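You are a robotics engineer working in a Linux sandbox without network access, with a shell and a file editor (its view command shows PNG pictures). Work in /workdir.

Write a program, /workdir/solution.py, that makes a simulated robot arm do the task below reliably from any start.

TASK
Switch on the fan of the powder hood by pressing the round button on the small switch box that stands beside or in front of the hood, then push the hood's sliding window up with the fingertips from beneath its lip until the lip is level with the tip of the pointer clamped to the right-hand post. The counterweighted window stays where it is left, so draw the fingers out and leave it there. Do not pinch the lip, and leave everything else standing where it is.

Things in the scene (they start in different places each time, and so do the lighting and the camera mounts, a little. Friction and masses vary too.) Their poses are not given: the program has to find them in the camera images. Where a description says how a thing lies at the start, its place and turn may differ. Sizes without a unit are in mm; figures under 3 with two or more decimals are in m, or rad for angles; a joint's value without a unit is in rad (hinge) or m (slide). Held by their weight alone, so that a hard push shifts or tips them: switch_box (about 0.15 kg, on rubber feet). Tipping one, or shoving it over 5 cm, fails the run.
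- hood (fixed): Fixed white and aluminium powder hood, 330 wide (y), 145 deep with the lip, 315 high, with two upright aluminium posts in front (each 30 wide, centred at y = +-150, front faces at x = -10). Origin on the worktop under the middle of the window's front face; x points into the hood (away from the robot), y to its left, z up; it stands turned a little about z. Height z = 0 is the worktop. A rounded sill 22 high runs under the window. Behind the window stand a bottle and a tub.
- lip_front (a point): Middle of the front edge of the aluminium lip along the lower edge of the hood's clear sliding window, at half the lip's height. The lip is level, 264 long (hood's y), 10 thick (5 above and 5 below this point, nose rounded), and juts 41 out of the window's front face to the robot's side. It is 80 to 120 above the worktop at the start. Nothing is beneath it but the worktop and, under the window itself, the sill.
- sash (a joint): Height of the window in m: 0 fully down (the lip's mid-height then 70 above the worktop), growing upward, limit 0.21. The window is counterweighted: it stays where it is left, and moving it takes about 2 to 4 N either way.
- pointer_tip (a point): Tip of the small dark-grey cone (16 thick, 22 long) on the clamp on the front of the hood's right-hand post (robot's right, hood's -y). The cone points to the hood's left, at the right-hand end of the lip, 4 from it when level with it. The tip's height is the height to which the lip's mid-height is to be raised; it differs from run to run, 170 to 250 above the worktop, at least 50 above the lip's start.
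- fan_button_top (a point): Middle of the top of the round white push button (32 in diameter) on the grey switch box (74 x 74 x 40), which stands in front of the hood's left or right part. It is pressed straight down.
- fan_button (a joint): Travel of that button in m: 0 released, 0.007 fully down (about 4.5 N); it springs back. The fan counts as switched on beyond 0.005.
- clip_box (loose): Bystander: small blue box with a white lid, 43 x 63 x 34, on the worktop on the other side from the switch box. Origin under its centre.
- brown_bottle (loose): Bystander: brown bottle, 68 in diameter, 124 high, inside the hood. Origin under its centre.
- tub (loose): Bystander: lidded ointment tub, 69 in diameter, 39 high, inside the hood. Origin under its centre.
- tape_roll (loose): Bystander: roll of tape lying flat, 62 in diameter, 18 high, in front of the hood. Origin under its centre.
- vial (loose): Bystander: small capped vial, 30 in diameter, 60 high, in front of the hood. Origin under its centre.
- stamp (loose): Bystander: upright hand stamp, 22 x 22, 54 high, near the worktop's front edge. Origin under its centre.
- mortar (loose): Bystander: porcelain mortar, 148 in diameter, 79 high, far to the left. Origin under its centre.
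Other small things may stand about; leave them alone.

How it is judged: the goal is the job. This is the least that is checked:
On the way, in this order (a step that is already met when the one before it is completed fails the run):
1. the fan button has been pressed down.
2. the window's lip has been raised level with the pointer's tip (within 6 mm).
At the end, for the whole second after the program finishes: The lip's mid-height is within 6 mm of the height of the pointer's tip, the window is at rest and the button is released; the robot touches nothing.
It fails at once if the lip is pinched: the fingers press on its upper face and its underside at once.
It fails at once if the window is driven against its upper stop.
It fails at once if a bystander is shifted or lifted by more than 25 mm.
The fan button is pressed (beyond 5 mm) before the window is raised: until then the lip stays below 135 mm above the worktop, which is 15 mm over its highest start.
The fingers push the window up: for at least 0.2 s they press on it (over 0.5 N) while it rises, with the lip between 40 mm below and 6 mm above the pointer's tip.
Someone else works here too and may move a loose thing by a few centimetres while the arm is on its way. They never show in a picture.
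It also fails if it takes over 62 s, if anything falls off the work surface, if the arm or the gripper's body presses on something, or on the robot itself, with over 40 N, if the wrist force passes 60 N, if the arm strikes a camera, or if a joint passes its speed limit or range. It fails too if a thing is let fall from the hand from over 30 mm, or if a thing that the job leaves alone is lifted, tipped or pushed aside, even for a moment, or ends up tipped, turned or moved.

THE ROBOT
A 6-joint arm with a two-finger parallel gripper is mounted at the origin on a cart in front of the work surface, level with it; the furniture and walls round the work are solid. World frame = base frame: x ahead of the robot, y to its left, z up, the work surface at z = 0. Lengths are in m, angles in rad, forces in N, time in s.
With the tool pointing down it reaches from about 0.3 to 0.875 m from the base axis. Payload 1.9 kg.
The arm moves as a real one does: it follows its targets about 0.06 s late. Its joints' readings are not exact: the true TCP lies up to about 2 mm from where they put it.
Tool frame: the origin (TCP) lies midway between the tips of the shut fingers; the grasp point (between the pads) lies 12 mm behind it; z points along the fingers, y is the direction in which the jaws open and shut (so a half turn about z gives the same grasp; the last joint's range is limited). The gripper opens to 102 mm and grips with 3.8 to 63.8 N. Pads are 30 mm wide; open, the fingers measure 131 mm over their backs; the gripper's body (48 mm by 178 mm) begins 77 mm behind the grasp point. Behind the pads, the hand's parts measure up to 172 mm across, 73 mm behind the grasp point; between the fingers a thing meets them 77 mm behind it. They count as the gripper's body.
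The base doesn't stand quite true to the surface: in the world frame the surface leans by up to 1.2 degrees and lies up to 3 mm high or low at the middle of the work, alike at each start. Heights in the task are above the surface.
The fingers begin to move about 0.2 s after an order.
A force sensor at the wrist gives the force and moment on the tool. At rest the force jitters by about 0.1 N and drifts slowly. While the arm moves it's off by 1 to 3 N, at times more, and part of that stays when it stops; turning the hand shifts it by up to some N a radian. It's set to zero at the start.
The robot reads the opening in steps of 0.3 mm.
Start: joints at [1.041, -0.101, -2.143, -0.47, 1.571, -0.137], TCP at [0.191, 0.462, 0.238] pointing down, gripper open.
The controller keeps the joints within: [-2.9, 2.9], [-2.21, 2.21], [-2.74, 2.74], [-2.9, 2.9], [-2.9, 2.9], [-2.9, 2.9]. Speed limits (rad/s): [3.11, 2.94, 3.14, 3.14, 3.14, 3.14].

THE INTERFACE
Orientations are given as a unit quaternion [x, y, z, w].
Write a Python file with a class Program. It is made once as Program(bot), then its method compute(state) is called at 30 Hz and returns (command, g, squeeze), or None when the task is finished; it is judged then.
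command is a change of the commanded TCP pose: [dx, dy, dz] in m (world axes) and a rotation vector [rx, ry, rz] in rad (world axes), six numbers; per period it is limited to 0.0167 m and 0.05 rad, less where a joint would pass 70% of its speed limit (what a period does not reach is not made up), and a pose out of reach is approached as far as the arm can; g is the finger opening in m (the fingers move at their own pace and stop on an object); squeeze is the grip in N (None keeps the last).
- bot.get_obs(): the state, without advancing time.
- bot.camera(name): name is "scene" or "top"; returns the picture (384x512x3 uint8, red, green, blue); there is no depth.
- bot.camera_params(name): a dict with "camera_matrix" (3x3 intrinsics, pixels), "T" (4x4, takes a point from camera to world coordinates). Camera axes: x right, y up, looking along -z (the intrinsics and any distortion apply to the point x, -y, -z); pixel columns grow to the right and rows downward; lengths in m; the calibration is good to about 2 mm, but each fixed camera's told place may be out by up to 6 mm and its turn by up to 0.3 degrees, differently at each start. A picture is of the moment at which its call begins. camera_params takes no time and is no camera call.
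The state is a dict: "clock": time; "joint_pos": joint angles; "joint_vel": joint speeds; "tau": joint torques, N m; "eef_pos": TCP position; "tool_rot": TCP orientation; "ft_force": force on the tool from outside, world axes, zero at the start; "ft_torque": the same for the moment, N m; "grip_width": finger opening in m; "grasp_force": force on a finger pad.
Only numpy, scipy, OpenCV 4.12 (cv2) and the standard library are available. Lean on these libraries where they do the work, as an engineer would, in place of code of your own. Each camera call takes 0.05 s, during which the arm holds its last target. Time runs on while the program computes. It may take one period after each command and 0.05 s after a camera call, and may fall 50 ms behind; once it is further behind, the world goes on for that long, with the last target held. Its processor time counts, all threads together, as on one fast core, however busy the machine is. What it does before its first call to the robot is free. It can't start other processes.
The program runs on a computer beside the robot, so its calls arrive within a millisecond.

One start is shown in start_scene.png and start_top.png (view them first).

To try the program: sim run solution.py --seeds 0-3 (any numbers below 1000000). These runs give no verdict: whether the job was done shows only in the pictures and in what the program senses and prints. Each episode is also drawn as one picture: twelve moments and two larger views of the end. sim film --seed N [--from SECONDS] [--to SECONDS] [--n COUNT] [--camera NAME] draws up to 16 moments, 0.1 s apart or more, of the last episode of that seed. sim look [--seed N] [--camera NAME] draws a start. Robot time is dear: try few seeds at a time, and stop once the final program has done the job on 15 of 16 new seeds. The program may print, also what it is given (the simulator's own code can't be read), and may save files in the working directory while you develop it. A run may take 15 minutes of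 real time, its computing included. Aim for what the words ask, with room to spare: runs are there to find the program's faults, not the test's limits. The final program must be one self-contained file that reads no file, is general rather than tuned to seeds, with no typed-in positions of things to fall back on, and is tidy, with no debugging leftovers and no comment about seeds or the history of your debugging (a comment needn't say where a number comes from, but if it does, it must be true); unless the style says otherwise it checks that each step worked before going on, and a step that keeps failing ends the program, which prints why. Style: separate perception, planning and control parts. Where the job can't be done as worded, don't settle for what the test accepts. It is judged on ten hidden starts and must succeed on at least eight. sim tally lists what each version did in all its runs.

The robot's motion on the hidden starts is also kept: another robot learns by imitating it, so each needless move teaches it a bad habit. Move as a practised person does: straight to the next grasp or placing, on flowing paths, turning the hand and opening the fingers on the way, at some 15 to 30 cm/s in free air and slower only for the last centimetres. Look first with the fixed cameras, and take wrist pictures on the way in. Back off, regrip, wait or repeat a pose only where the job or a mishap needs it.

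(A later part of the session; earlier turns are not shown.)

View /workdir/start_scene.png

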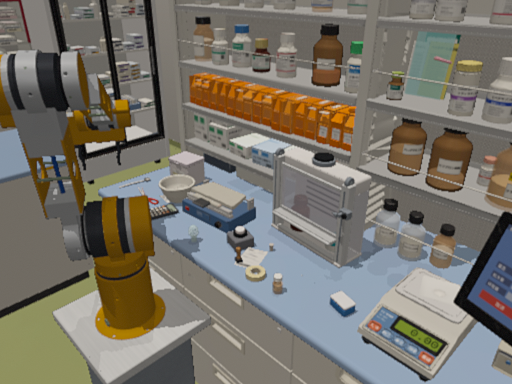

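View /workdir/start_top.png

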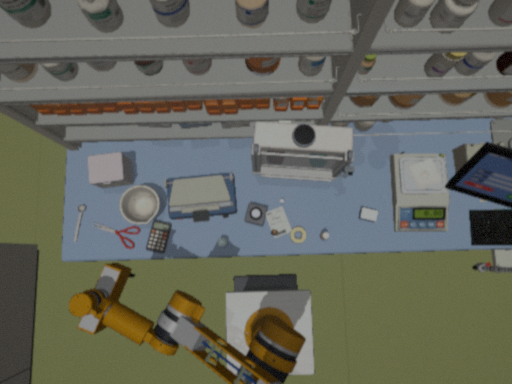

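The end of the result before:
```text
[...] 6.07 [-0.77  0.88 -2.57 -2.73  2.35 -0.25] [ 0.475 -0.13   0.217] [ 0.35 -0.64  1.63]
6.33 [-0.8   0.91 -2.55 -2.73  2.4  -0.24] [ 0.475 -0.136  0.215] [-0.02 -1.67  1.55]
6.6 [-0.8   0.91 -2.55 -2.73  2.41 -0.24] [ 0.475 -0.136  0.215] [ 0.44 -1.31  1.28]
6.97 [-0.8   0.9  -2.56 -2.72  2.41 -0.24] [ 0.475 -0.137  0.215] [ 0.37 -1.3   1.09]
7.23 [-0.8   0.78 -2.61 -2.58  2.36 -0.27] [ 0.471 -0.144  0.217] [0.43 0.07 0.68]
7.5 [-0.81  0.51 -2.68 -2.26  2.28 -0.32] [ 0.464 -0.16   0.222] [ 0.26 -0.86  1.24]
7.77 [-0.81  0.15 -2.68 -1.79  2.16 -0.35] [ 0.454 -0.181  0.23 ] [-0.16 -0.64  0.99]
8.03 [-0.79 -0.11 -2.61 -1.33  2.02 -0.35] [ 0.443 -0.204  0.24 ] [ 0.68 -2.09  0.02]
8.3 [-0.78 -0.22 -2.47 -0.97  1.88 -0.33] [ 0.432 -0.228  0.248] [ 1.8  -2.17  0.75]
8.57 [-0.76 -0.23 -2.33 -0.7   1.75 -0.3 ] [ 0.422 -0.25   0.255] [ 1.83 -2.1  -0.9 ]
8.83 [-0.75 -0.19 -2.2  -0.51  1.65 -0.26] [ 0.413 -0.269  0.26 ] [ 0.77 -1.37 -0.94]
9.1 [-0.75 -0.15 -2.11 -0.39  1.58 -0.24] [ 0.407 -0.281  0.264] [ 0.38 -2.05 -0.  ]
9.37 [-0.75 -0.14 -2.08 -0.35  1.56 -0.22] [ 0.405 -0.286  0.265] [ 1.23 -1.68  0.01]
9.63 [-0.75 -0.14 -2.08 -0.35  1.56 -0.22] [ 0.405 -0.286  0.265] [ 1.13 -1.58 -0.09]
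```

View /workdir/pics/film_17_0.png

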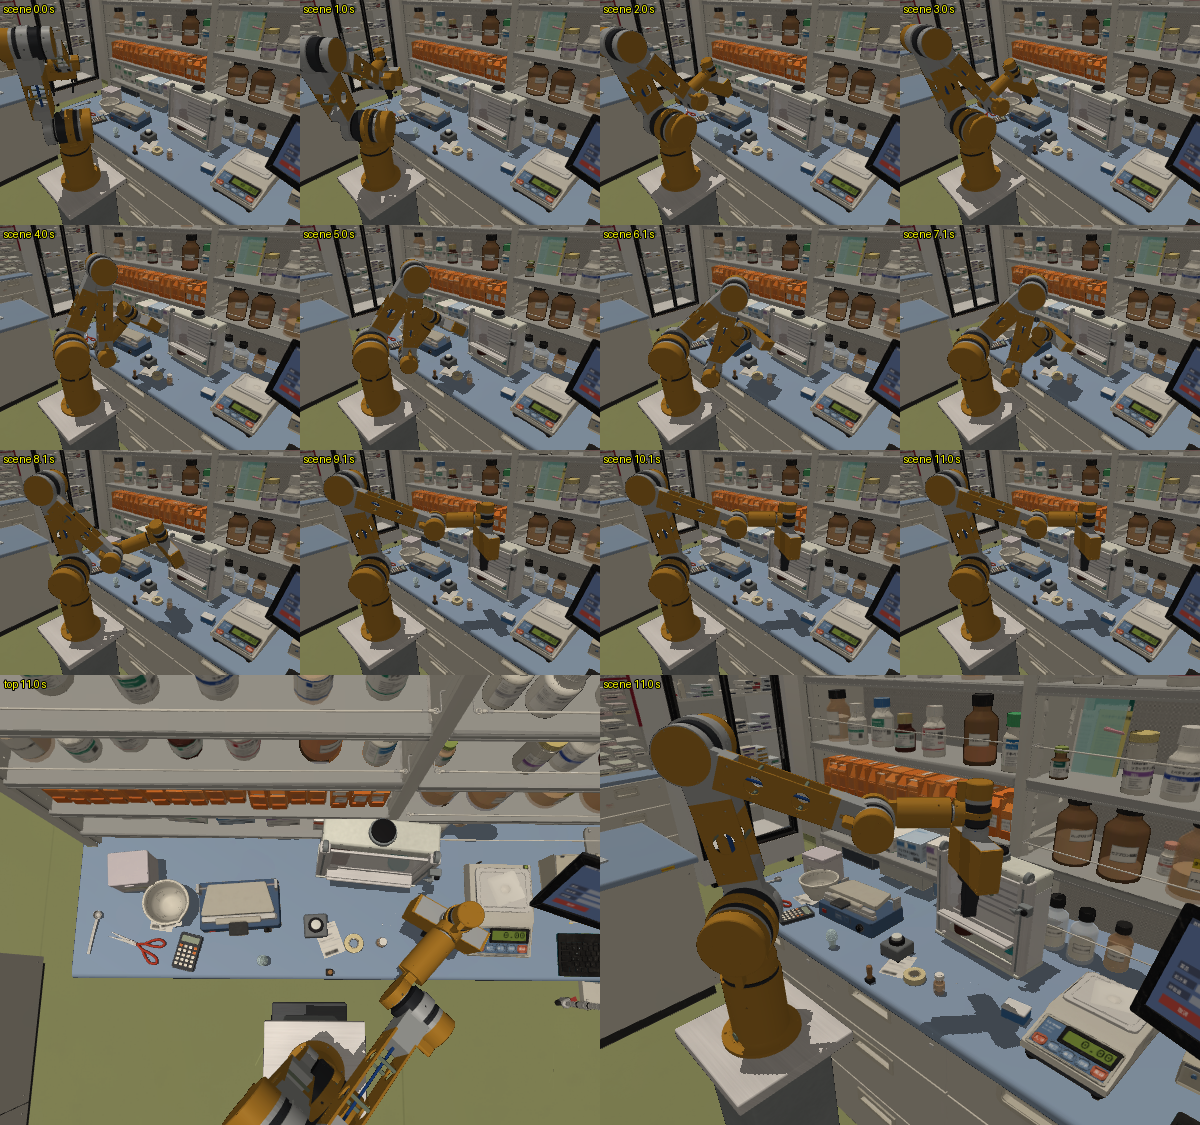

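```bash
cd /workdir; sim film --seed 0 --from 10.9 --to 11 --n 1; sim film --seed 0 --from 2.2 --to 2.3 --n 1 --camera top; python3 -c "
import cv2,glob
for f in glob.glob('pics/*'): print(f,cv2.imread(f).shape)
import pickle,numpy as np
D=[pickle.load(open(f,'rb')) for f in sorted(glob.glob('data/*.pkl'))]
d=D[4]
cv2.imwrite('/tmp/a.png',cv2.resize(np.mean(d['scene'],0)[140:270,265:385,::-1],None,fx=10,fy=10,interpolation=cv2.INTER_CUBIC))
cv2.imwrite('/tmp/b.png',cv2.resize(1.4*np.mean(d['top'],0)[115:185,245:365,::-1],None,fx=10,fy=10,interpolation=cv2.INTER_CUBIC))
"
```

View /tmp/a.png

View /tmp/b.png

```text
picture: /workdir/pics/part_0_0.png
picture: /workdir/pics/part_1_0.png
pics/film_17_0.png (1125, 1200, 3)
pics/part_0_0.png (450, 1200, 3)
pics/look_1.png (384, 512, 3)
pics/look_2.png (384, 512, 3)
pics/part_1_0.png (450, 1200, 3)
[ WARN:0@0.127] global loadsave.cpp:1063 imwrite_ Unsupported depth image for selected encoder is fallbacked to CV_8U.
```

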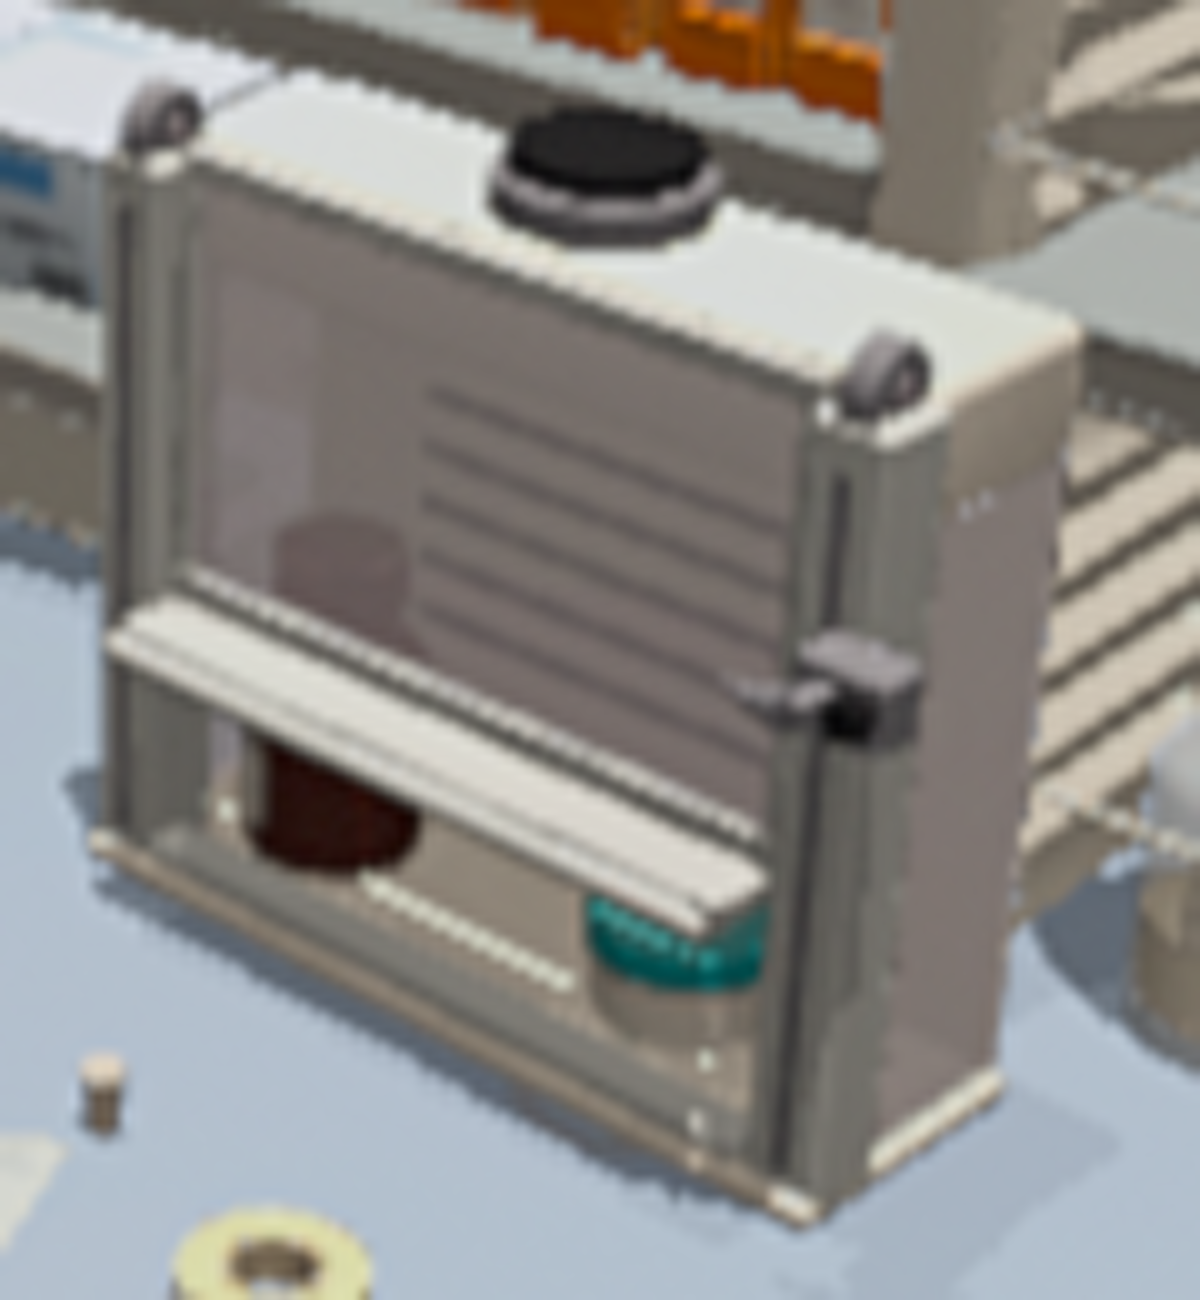

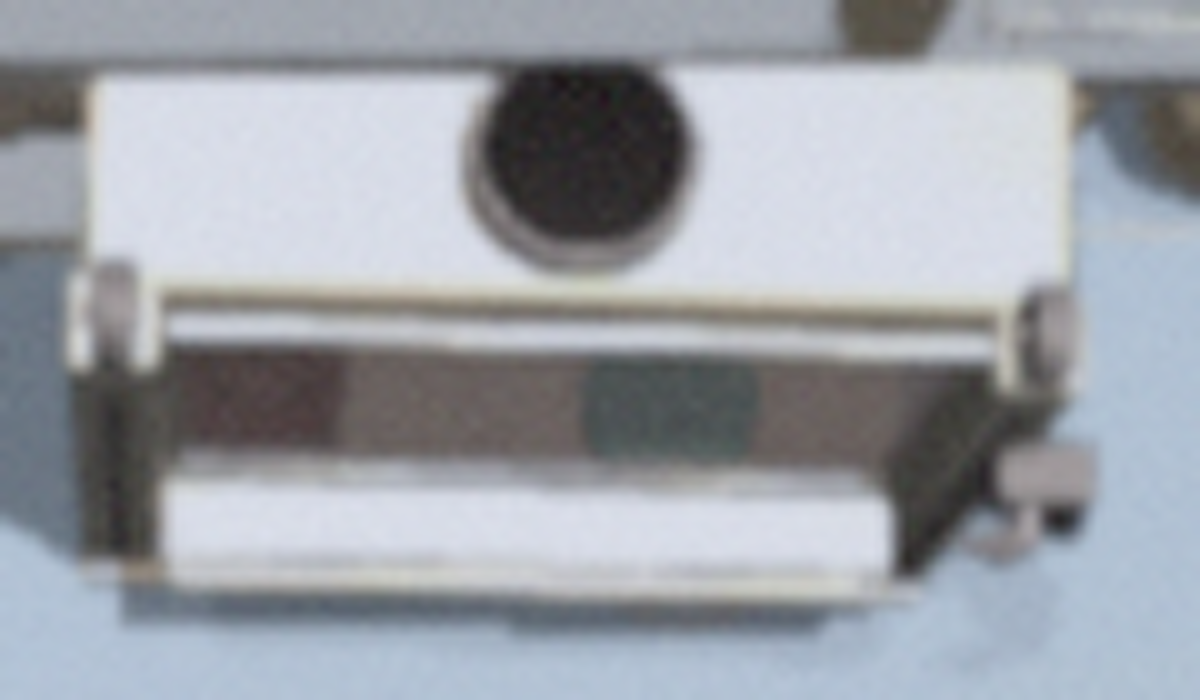

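```bash
cd /workdir; cat > dev.py <<'E'
import pickle,glob,numpy as np,cv2
from scipy import ndimage as ni, optimize as op
from scipy.spatial.transform import Rotation as R
D=[pickle.load(open(f,'rb')) for f in sorted(glob.glob('data/*.pkl'))]
class Cam:
    def __init__(s,p,im):
        s.K=p['camera_matrix'];s.o=p['T'][:3,3];s.R=p['T'][:3,:3]*[1,-1,-1];s.im=im;s.g=cv2.cvtColor(im.astype(np.float32),cv2.COLOR_RGB2GRAY)
    def proj(s,P):
        c=(np.asarray(P)-s.o)@s.R@s.K.T;return c[...,:2]/c[...,2:]
    def ray(s,uv):
        d=s.R@np.linalg.solve(s.K,[*uv,1]);return d/np.linalg.norm(d)
    def onz(s,uv,z):
        d=s.ray(uv);return s.o+d*(z-s.o[2])/d[2]
def cams(d): return [Cam(d[n+'_p'],np.mean(d[n],0)) for n in('scene','top')]
def tri(cs,uvs):
    A=sum(np.eye(3)-np.outer(c.ray(u),c.ray(u)) for c,u in zip(cs,uvs));b=sum((np.eye(3)-np.outer(c.ray(u),c.ray(u)))@c.o for c,u in zip(cs,uvs))
    return np.linalg.solve(A,b)
def samp(img,uv):
    return cv2.remap(img.astype(np.float32),uv[...,0].astype(np.float32),uv[...,1].astype(np.float32),cv2.INTER_CUBIC)
E
python3 -c "
from dev import *
np.set_printoptions(precision=4,suppress=True)
cs=cams(D[4])
S=lambda x,y:(265+(x+.5)/10-.5,140+(y+.5)/10-.5);T=lambda x,y:(245+(x+.5)/10-.5,115+(y+.5)/10-.5)
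for n,a,b in [('disc',(608,150),(587,143)),('knob',(848,718),(1060,517)),('tip',(725,682),(960,543)),('block',(858,657),(1047,472)),('lipR',(703,922),(890,590)),('lipL',(110,640),(165,575)),('pulL',(160,115),(113,300)),('pulR',(888,370),(1047,328)),('roofBR',(1078,322),(1068,68)),('baseR',(810,1212),(918,597)),('baseL',(92,840),(80,570))]:
  p=tri(cs,[S(*a),T(*b)]);print(n,p,cs[0].proj(p)-S(*a))
"
python3 -c "
import cv2,numpy as np
a=cv2.imread('pics/part_0_0.png');b=cv2.imread('pics/part_1_0.png')
cv2.imwrite('/tmp/a.png',np.hstack([cv2.resize(a[150:330,320:480],None,fx=5,fy=5,interpolation=cv2.INTER_CUBIC),cv2.resize(b[190:370,200:360],None,fx=5,fy=5,interpolation=cv2.INTER_CUBIC)]))"
```

View /tmp/a.png

```text
disc [ 0.678  -0.1017  0.3108] [ 0.087  -0.0261]
knob [ 0.5795 -0.2721  0.207 ] [ 0.0461 -0.0129]
tip [ 0.5696 -0.2361  0.2092] [ 0.3898 -0.1062]
block [ 0.592  -0.2654  0.22  ] [-0.0174  0.005 ]
lipR [ 0.5753 -0.2316  0.1191] [-0.0122  0.0031]
lipL [0.5869 0.0308 0.1131] [-0.0909  0.018 ]
pulL [0.6324 0.0508 0.2939] [ 0.5623 -0.1317]
pulR [ 0.6188 -0.2481  0.2995] [-0.1541  0.0485]
roofBR [ 0.7076 -0.2612  0.2912] [ 0.3945 -0.1358]
baseR [ 0.5977 -0.266   0.014 ] [-0.4747  0.1134]
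baseL [0.6147 0.0623 0.0048] [ 0.0917 -0.0174]
```

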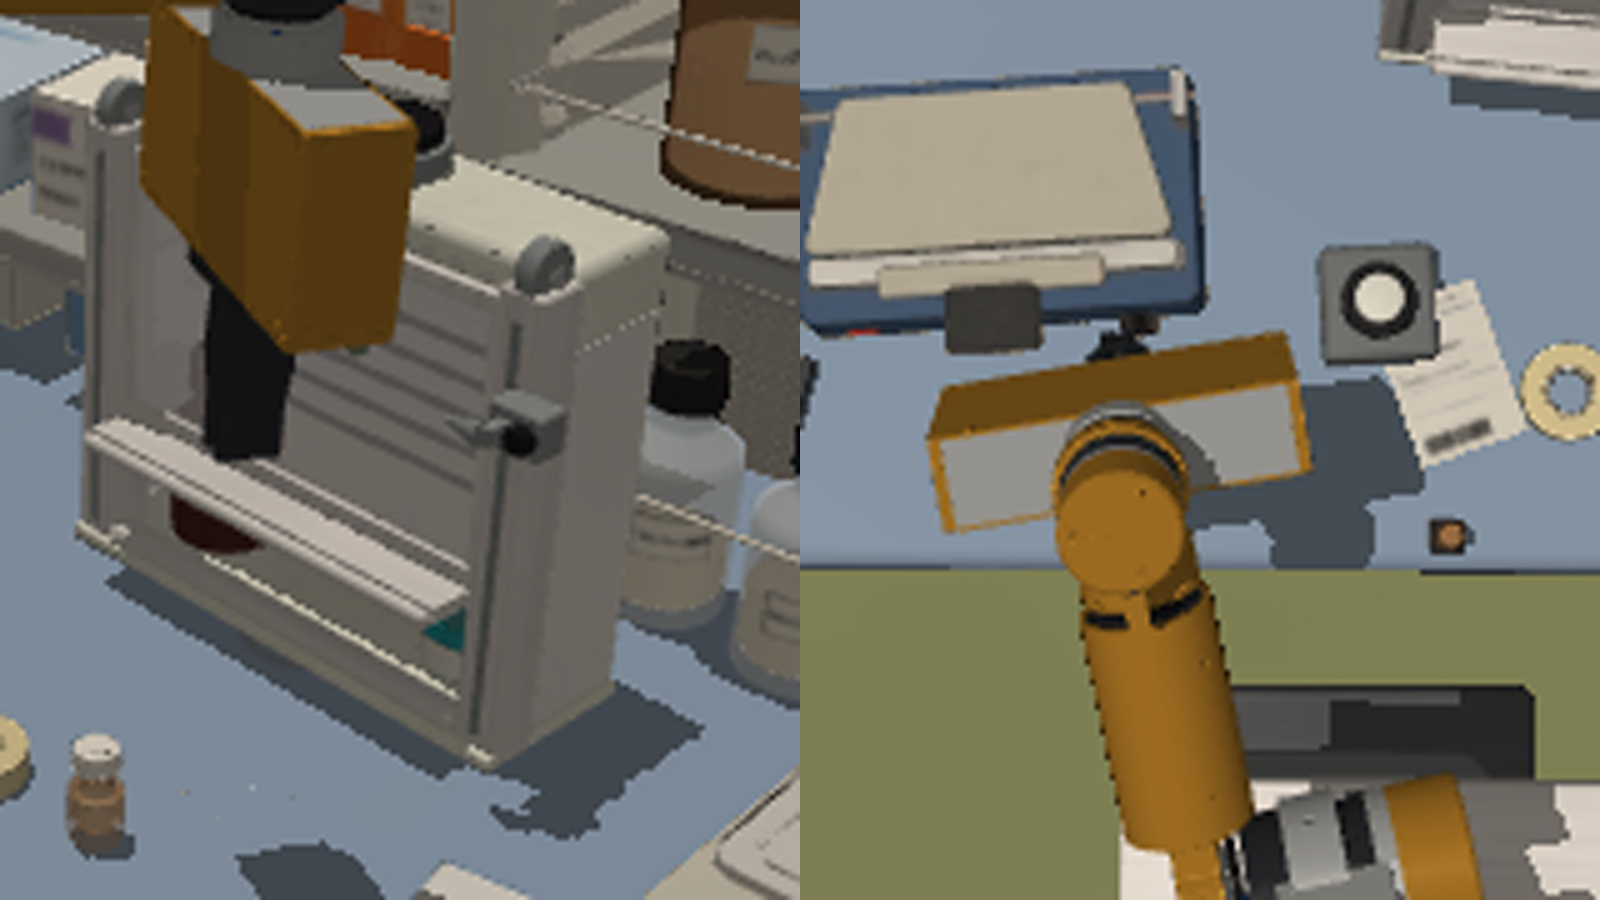

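```bash
cd /workdir; cat > f1.py <<'E'
from dev import *
np.set_printoptions(precision=4,suppress=True,linewidth=150)
def L(c): return ni.gaussian_filter(np.log(c.g+15),0.6)
def at(img,uv): return ni.map_coordinates(img,[uv[...,1],uv[...,0]],order=1,mode='nearest')
a=np.linspace(0,2*np.pi,24,endpoint=False);ring=np.c_[np.cos(a),np.sin(a),0*a]
def disc(c,r=.031):
    l=L(c)
    def sc(P,dr=.004): return np.minimum(at(l,c.proj(P[...,None,:]+ring*(r+dr)))-at(l,c.proj(P[...,None,:]+ring*(r-dr))),.8).mean(-1)
    G=np.stack(np.meshgrid(np.arange(.55,.85,.004),np.arange(-.3,.1,.004),[.311]),-1).reshape(-1,3)
    s=sc(G)-.5*at(ni.gaussian_filter(l,2),c.proj(G));p=G[s.argmax()]
    o=op.minimize(lambda v:-sc(p+np.r_[v*1e-3,0],.003),[0,0],method='Nelder-Mead',options=dict(initial_simplex=[[0,0],[2,0],[0,2]]))
    return c.proj(p+np.r_[o.x*1e-3,0]),-o.fun
def W(p,P): return R.from_euler('xyz',[p[4],p[5],p[3]]).apply(np.reshape(P,(-1,3))).reshape(np.shape(P))+p[:3]
if __name__=='__main__':
  out=[]
  for i,d in enumerate(D):
    cs=cams(d);r=[disc(c) for c in cs];p=tri(cs,[x[0] for x in r]);c=cs[0];l=L(c)
    z=np.linspace(.03,.26,50);sl=np.array([[-.01,y,k] for y in(-.15,.15) for k in z])
    def sc(q):
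        uv=c.proj(W(q,sl));return np.clip(np.minimum(at(l,uv+[1.5,0]),at(l,uv-[1.5,0]))-at(l,uv),-.1,.2).mean()
    def pose(v):
        q=np.r_[0,0,0,v[0]*.01,v[2]*.01,0];q[:3]=p-W(q,[.057,v[1]*1e-3,.311]);return q
    best=max(((sc(pose([y,o,t])),y,o,t) for y in np.arange(-20,20,1.) for o in range(-8,9,2) for t in(-2,-1,0,1,2)))
    o=op.minimize(lambda v:-sc(pose(v)),best[1:],method='Powell');q=pose(o.x);out.append(q)
    print(i,p,np.round([r[0][1],r[1][1]],2),cs[0].proj(p)-r[0][0],o.x,round(-o.fun,3),q[:3])
  np.save('poses.npy',out)
  Y,Z=np.meshgrid(np.arange(.2,-.2,-.001),np.arange(.33,-.03,-.001))
  im=[samp(cams(d)[0].im,cams(d)[0].proj(W(q,np.stack([Y*0-.036,Y,Z],-1)))) for d,q in zip(D,out)]
  cv2.imwrite('/tmp/a.png',np.vstack([np.hstack(im[i*4:i*4+4]) for i in range(4)])[...,::-1].clip(0,255).astype('u1'))
E
python3 f1.py
```

View /tmp/a.png

```text
0 [ 0.6678 -0.0729  0.3071] [0.48 0.7 ] [-1.3759  0.3647] [ 9.1407  3.2727 -1.0097] 0.118 [ 0.6116 -0.0845 -0.0039]
1 [ 0.6771 -0.1705  0.3095] [0.37 0.73] [-0.0399  0.0137] [-8.9905 -3.1823 -0.6972] 0.082 [ 0.6204 -0.1644 -0.0015]
2 [ 0.6614 -0.1626  0.3103] [0.48 0.7 ] [ 1.2017 -0.3497] [ -7.1283 -10.0349  -1.1406] 0.086 [ 0.6051 -0.1521 -0.0008]
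3 [ 0.6466 -0.2533  0.312 ] [0.52 0.58] [ 1.0167 -0.2708] [ 2.3311 -6.5677 -2.0657] 0.106 [ 0.5896 -0.2545  0.001 ]
4 [ 0.6773 -0.1019  0.3089] [0.45 0.6 ] [ 0.0282 -0.0084] [-3.983  -3.9028 -1.7734] 0.13 [ 0.6203 -0.1013 -0.0021]
5 [ 0.6649 -0.1919  0.3101] [0.38 0.71] [-0.1946  0.0575] [-8.0255 -2.245  -1.6397] 0.083 [ 0.6079 -0.1902 -0.0009]
6 [ 0.6681 -0.1558  0.3159] [0.33 0.41] [ 0.5655 -0.1717] [-2.3802 -3.6424 -1.4158] 0.098 [ 0.6111 -0.1552  0.0048]
7 [ 0.6423 -0.0743  0.3047] [0.32 0.62] [ 0.4904 -0.1405] [ 8.0762 -4.092  -1.211 ] 0.098 [ 0.5855 -0.0786 -0.0063]
8 [ 0.6845 -0.1546  0.313 ] [0.47 0.58] [ 0.632  -0.1943] [ 6.9115 -5.1471 -0.9614] 0.127 [ 0.6274 -0.1564  0.002 ]
9 [ 0.6608 -0.0766  0.3118] [0.31 0.67] [-0.0964  0.0251] [ 5.3763 -0.7054 -1.9694] 0.122 [ 0.6042 -0.0851  0.0008]
10 [ 0.67   -0.1541  0.3141] [0.28 0.65] [-0.4837  0.1237] [-7.9585  0.2267 -1.0245] 0.103 [ 0.613  -0.1529  0.0031]
11 [ 0.6325 -0.1866  0.3075] [0.55 0.74] [ 0.1414 -0.0382] [-8.9018 -3.1651 -1.3989] 0.102 [ 0.5756 -0.1827 -0.0035]
12 [ 0.6357 -0.0879  0.307 ] [0.52 0.63] [-0.6394  0.1586] [ 4.286  -0.7498 -1.9407] 0.122 [ 0.579  -0.0957 -0.004 ]
13 [ 0.684  -0.0948  0.3098] [0.48 0.43] [ 0.1457 -0.0359] [-4.0638 -4.3877 -1.6157] 0.099 [ 0.6271 -0.0931 -0.0012]
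14 [ 0.6791 -0.1408  0.3112] [0.23 0.68] [ 0.0027 -0.0009] [ 8.1296 -1.2751 -1.1264] 0.072 [ 0.6224 -0.1477  0.0003]
15 [ 0.6788 -0.1031  0.307 ] [0.46 0.37] [-1.0481  0.2762] [-8.7804  0.6784 -1.0322] 0.12 [ 0.6217 -0.102  -0.0039]
```

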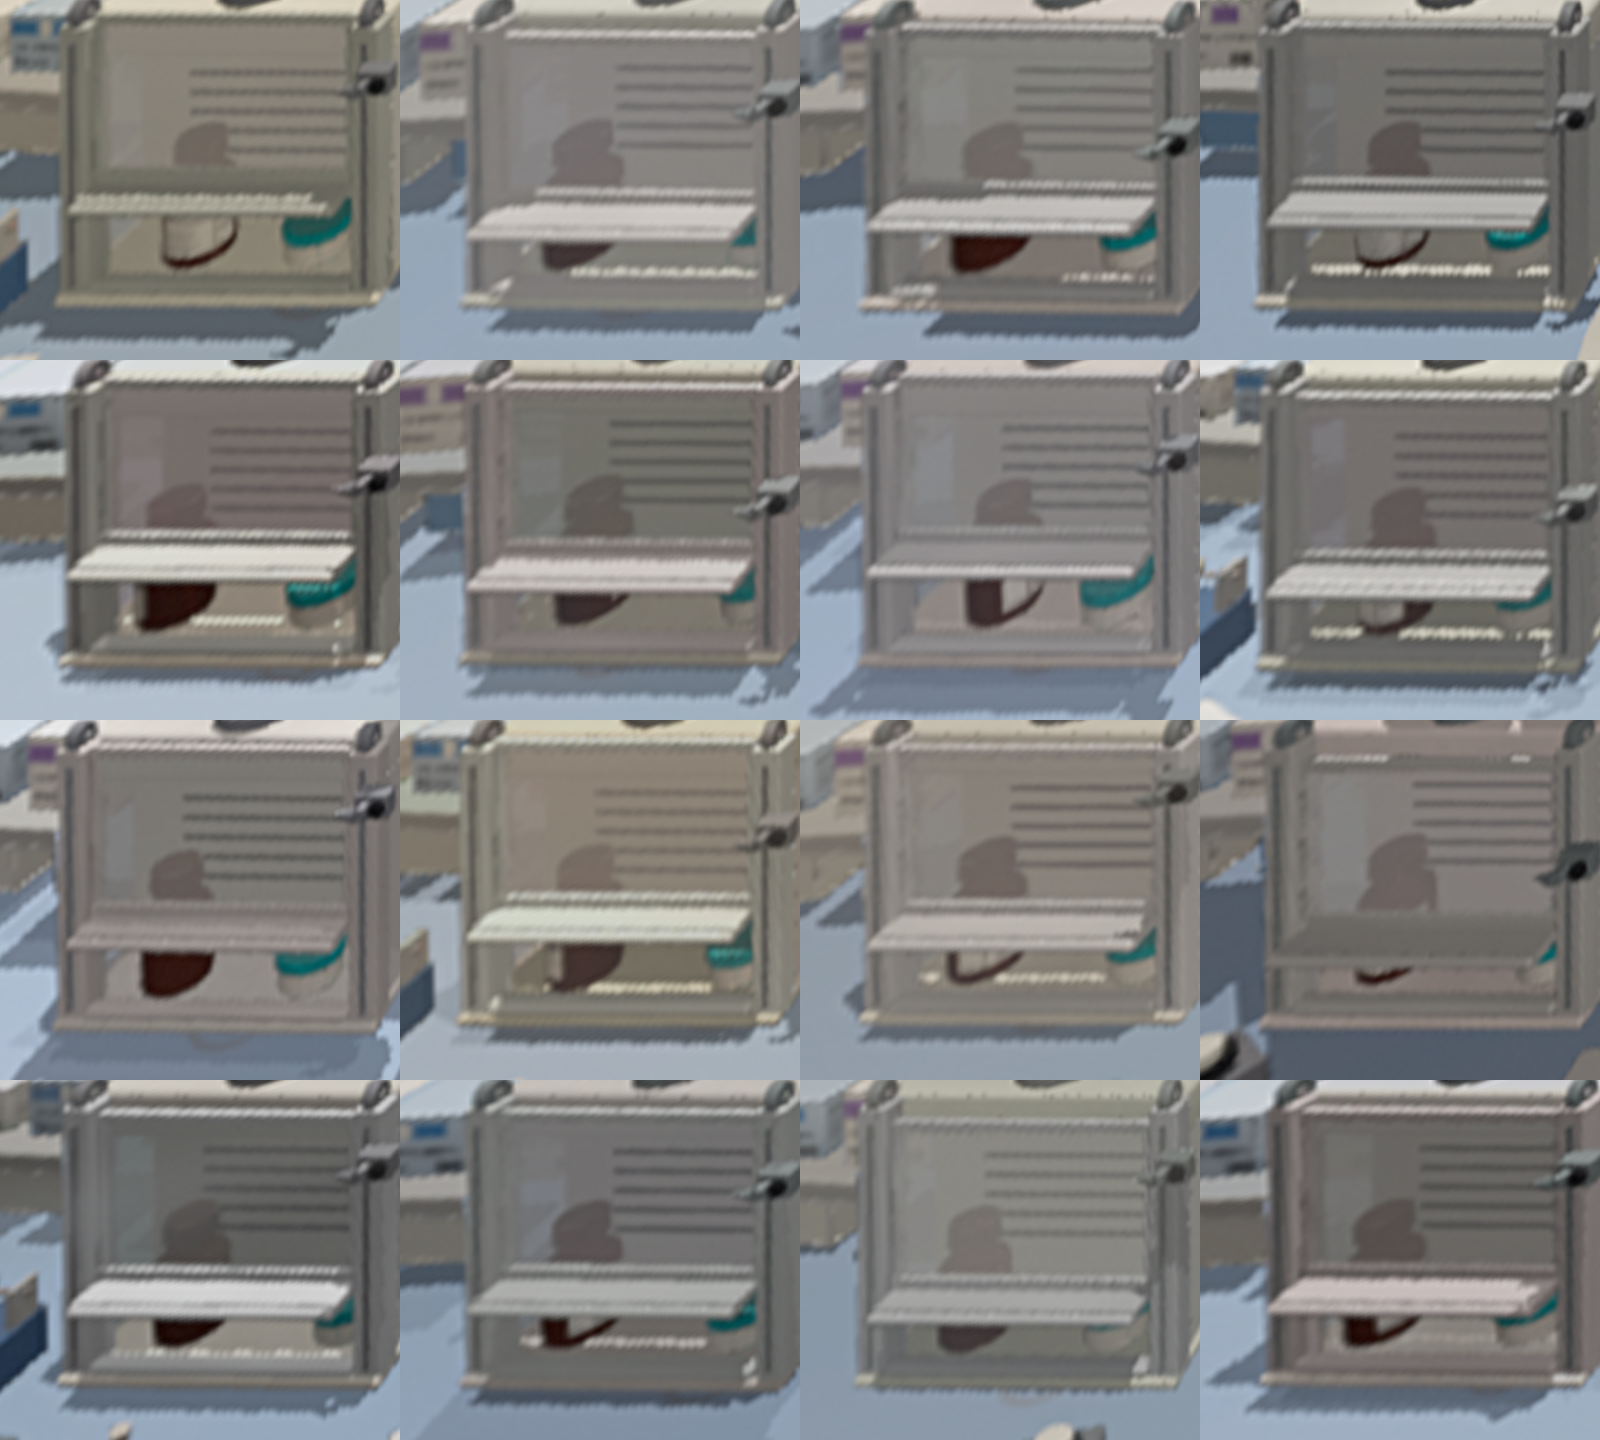

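```bash
cd /workdir; python3 -c "import matplotlib" ; cat > f2.py <<'E'
from f1 import *
Qs=np.load('poses.npy')
def plot(ys,w=400,h=250,lo=40,hi=230):
    im=np.full((h,w,3),255,'u1')
    for y,c in zip(ys,[(0,0,255),(0,160,0),(255,0,0),(0,0,0)]):
        cv2.polylines(im,[np.c_[np.linspace(0,w,len(y)),h-(y-lo)/(hi-lo)*h].astype('i4')],False,c,1,cv2.LINE_AA)
    for x in np.linspace(0,w,9): cv2.line(im,(int(x),0),(int(x),h),(200,200,200))
    return im
ims=[];ks=[];kt=[]
for d,q in zip(D,Qs):
    c,t=cams(d)
    z=np.arange(.06,.14,.0005);y=np.arange(-.12,.12,.001)
    Y,Z=np.meshgrid(y,z);g=samp(c.g,c.proj(W(q,np.stack([Y*0-.036,Y,Z],-1))))
    p=g.mean(1);k=np.argmax(p[8:]-p[:-8])+4;z0=z[k]
    Y,Z=np.meshgrid(y,z0+np.arange(-.02,.06,.0005));g=samp(c.g,c.proj(W(q,np.stack([Y*0-.036,Y,Z],-1))))
    ims.append(plot([g[:,:80].mean(1),g[:,80:160].mean(1),g[:,160:].mean(1),np.median(g,1)]))
    Y,Z=np.meshgrid(np.arange(-.16,-.19,-.0005),np.arange(.15,.27,.0005));g=samp(ni.gaussian_filter(c.g,1),c.proj(W(q,np.stack([Y*0-.036,Y,Z],-1))))
    k=g.argmin();ky,kz=Y.flat[k],Z.flat[k];print(round(z0,4),round(ky,4),round(kz,4))
    Y,Z=np.meshgrid(ky+np.arange(.055,-.035,-.00025),kz+np.arange(.035,-.025,-.00025));ks.append(samp(c.im,c.proj(W(q,np.stack([Y*0-.036,Y,Z],-1)))))
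cv2.imwrite('/tmp/a.png',np.vstack([np.hstack(ims[i*4:i*4+4]) for i in range(4)]))
m=np.mean(ks,0);ks+=[m,m*0,m*0,m*0]
cv2.imwrite('/tmp/b.png',(np.vstack([np.hstack(ks[i*4:i*4+4]) for i in range(5)])[...,::-1]*1.4).clip(0,255).astype('u1'))
E
python3 f2.py
```

View /tmp/a.png

View /tmp/b.png

```text
0.1185 -0.1765 0.2435
0.091 -0.1765 0.222
0.099 -0.176 0.1825
0.1045 -0.1745 0.208
0.1115 -0.1765 0.206
0.1 -0.175 0.183
0.115 -0.176 0.2275
0.093 -0.176 0.177
0.102 -0.1755 0.2405
0.11 -0.176 0.2115
0.102 -0.177 0.2555
0.085 -0.177 0.1785
0.095 -0.1775 0.238
0.096 -0.176 0.221
0.0875 -0.1765 0.236
0.0975 -0.1755 0.231
Traceback (most recent call last):
  File "<string>", line 1, in <module>
    import matplotlib
ModuleNotFoundError: No module named 'matplotlib'
```

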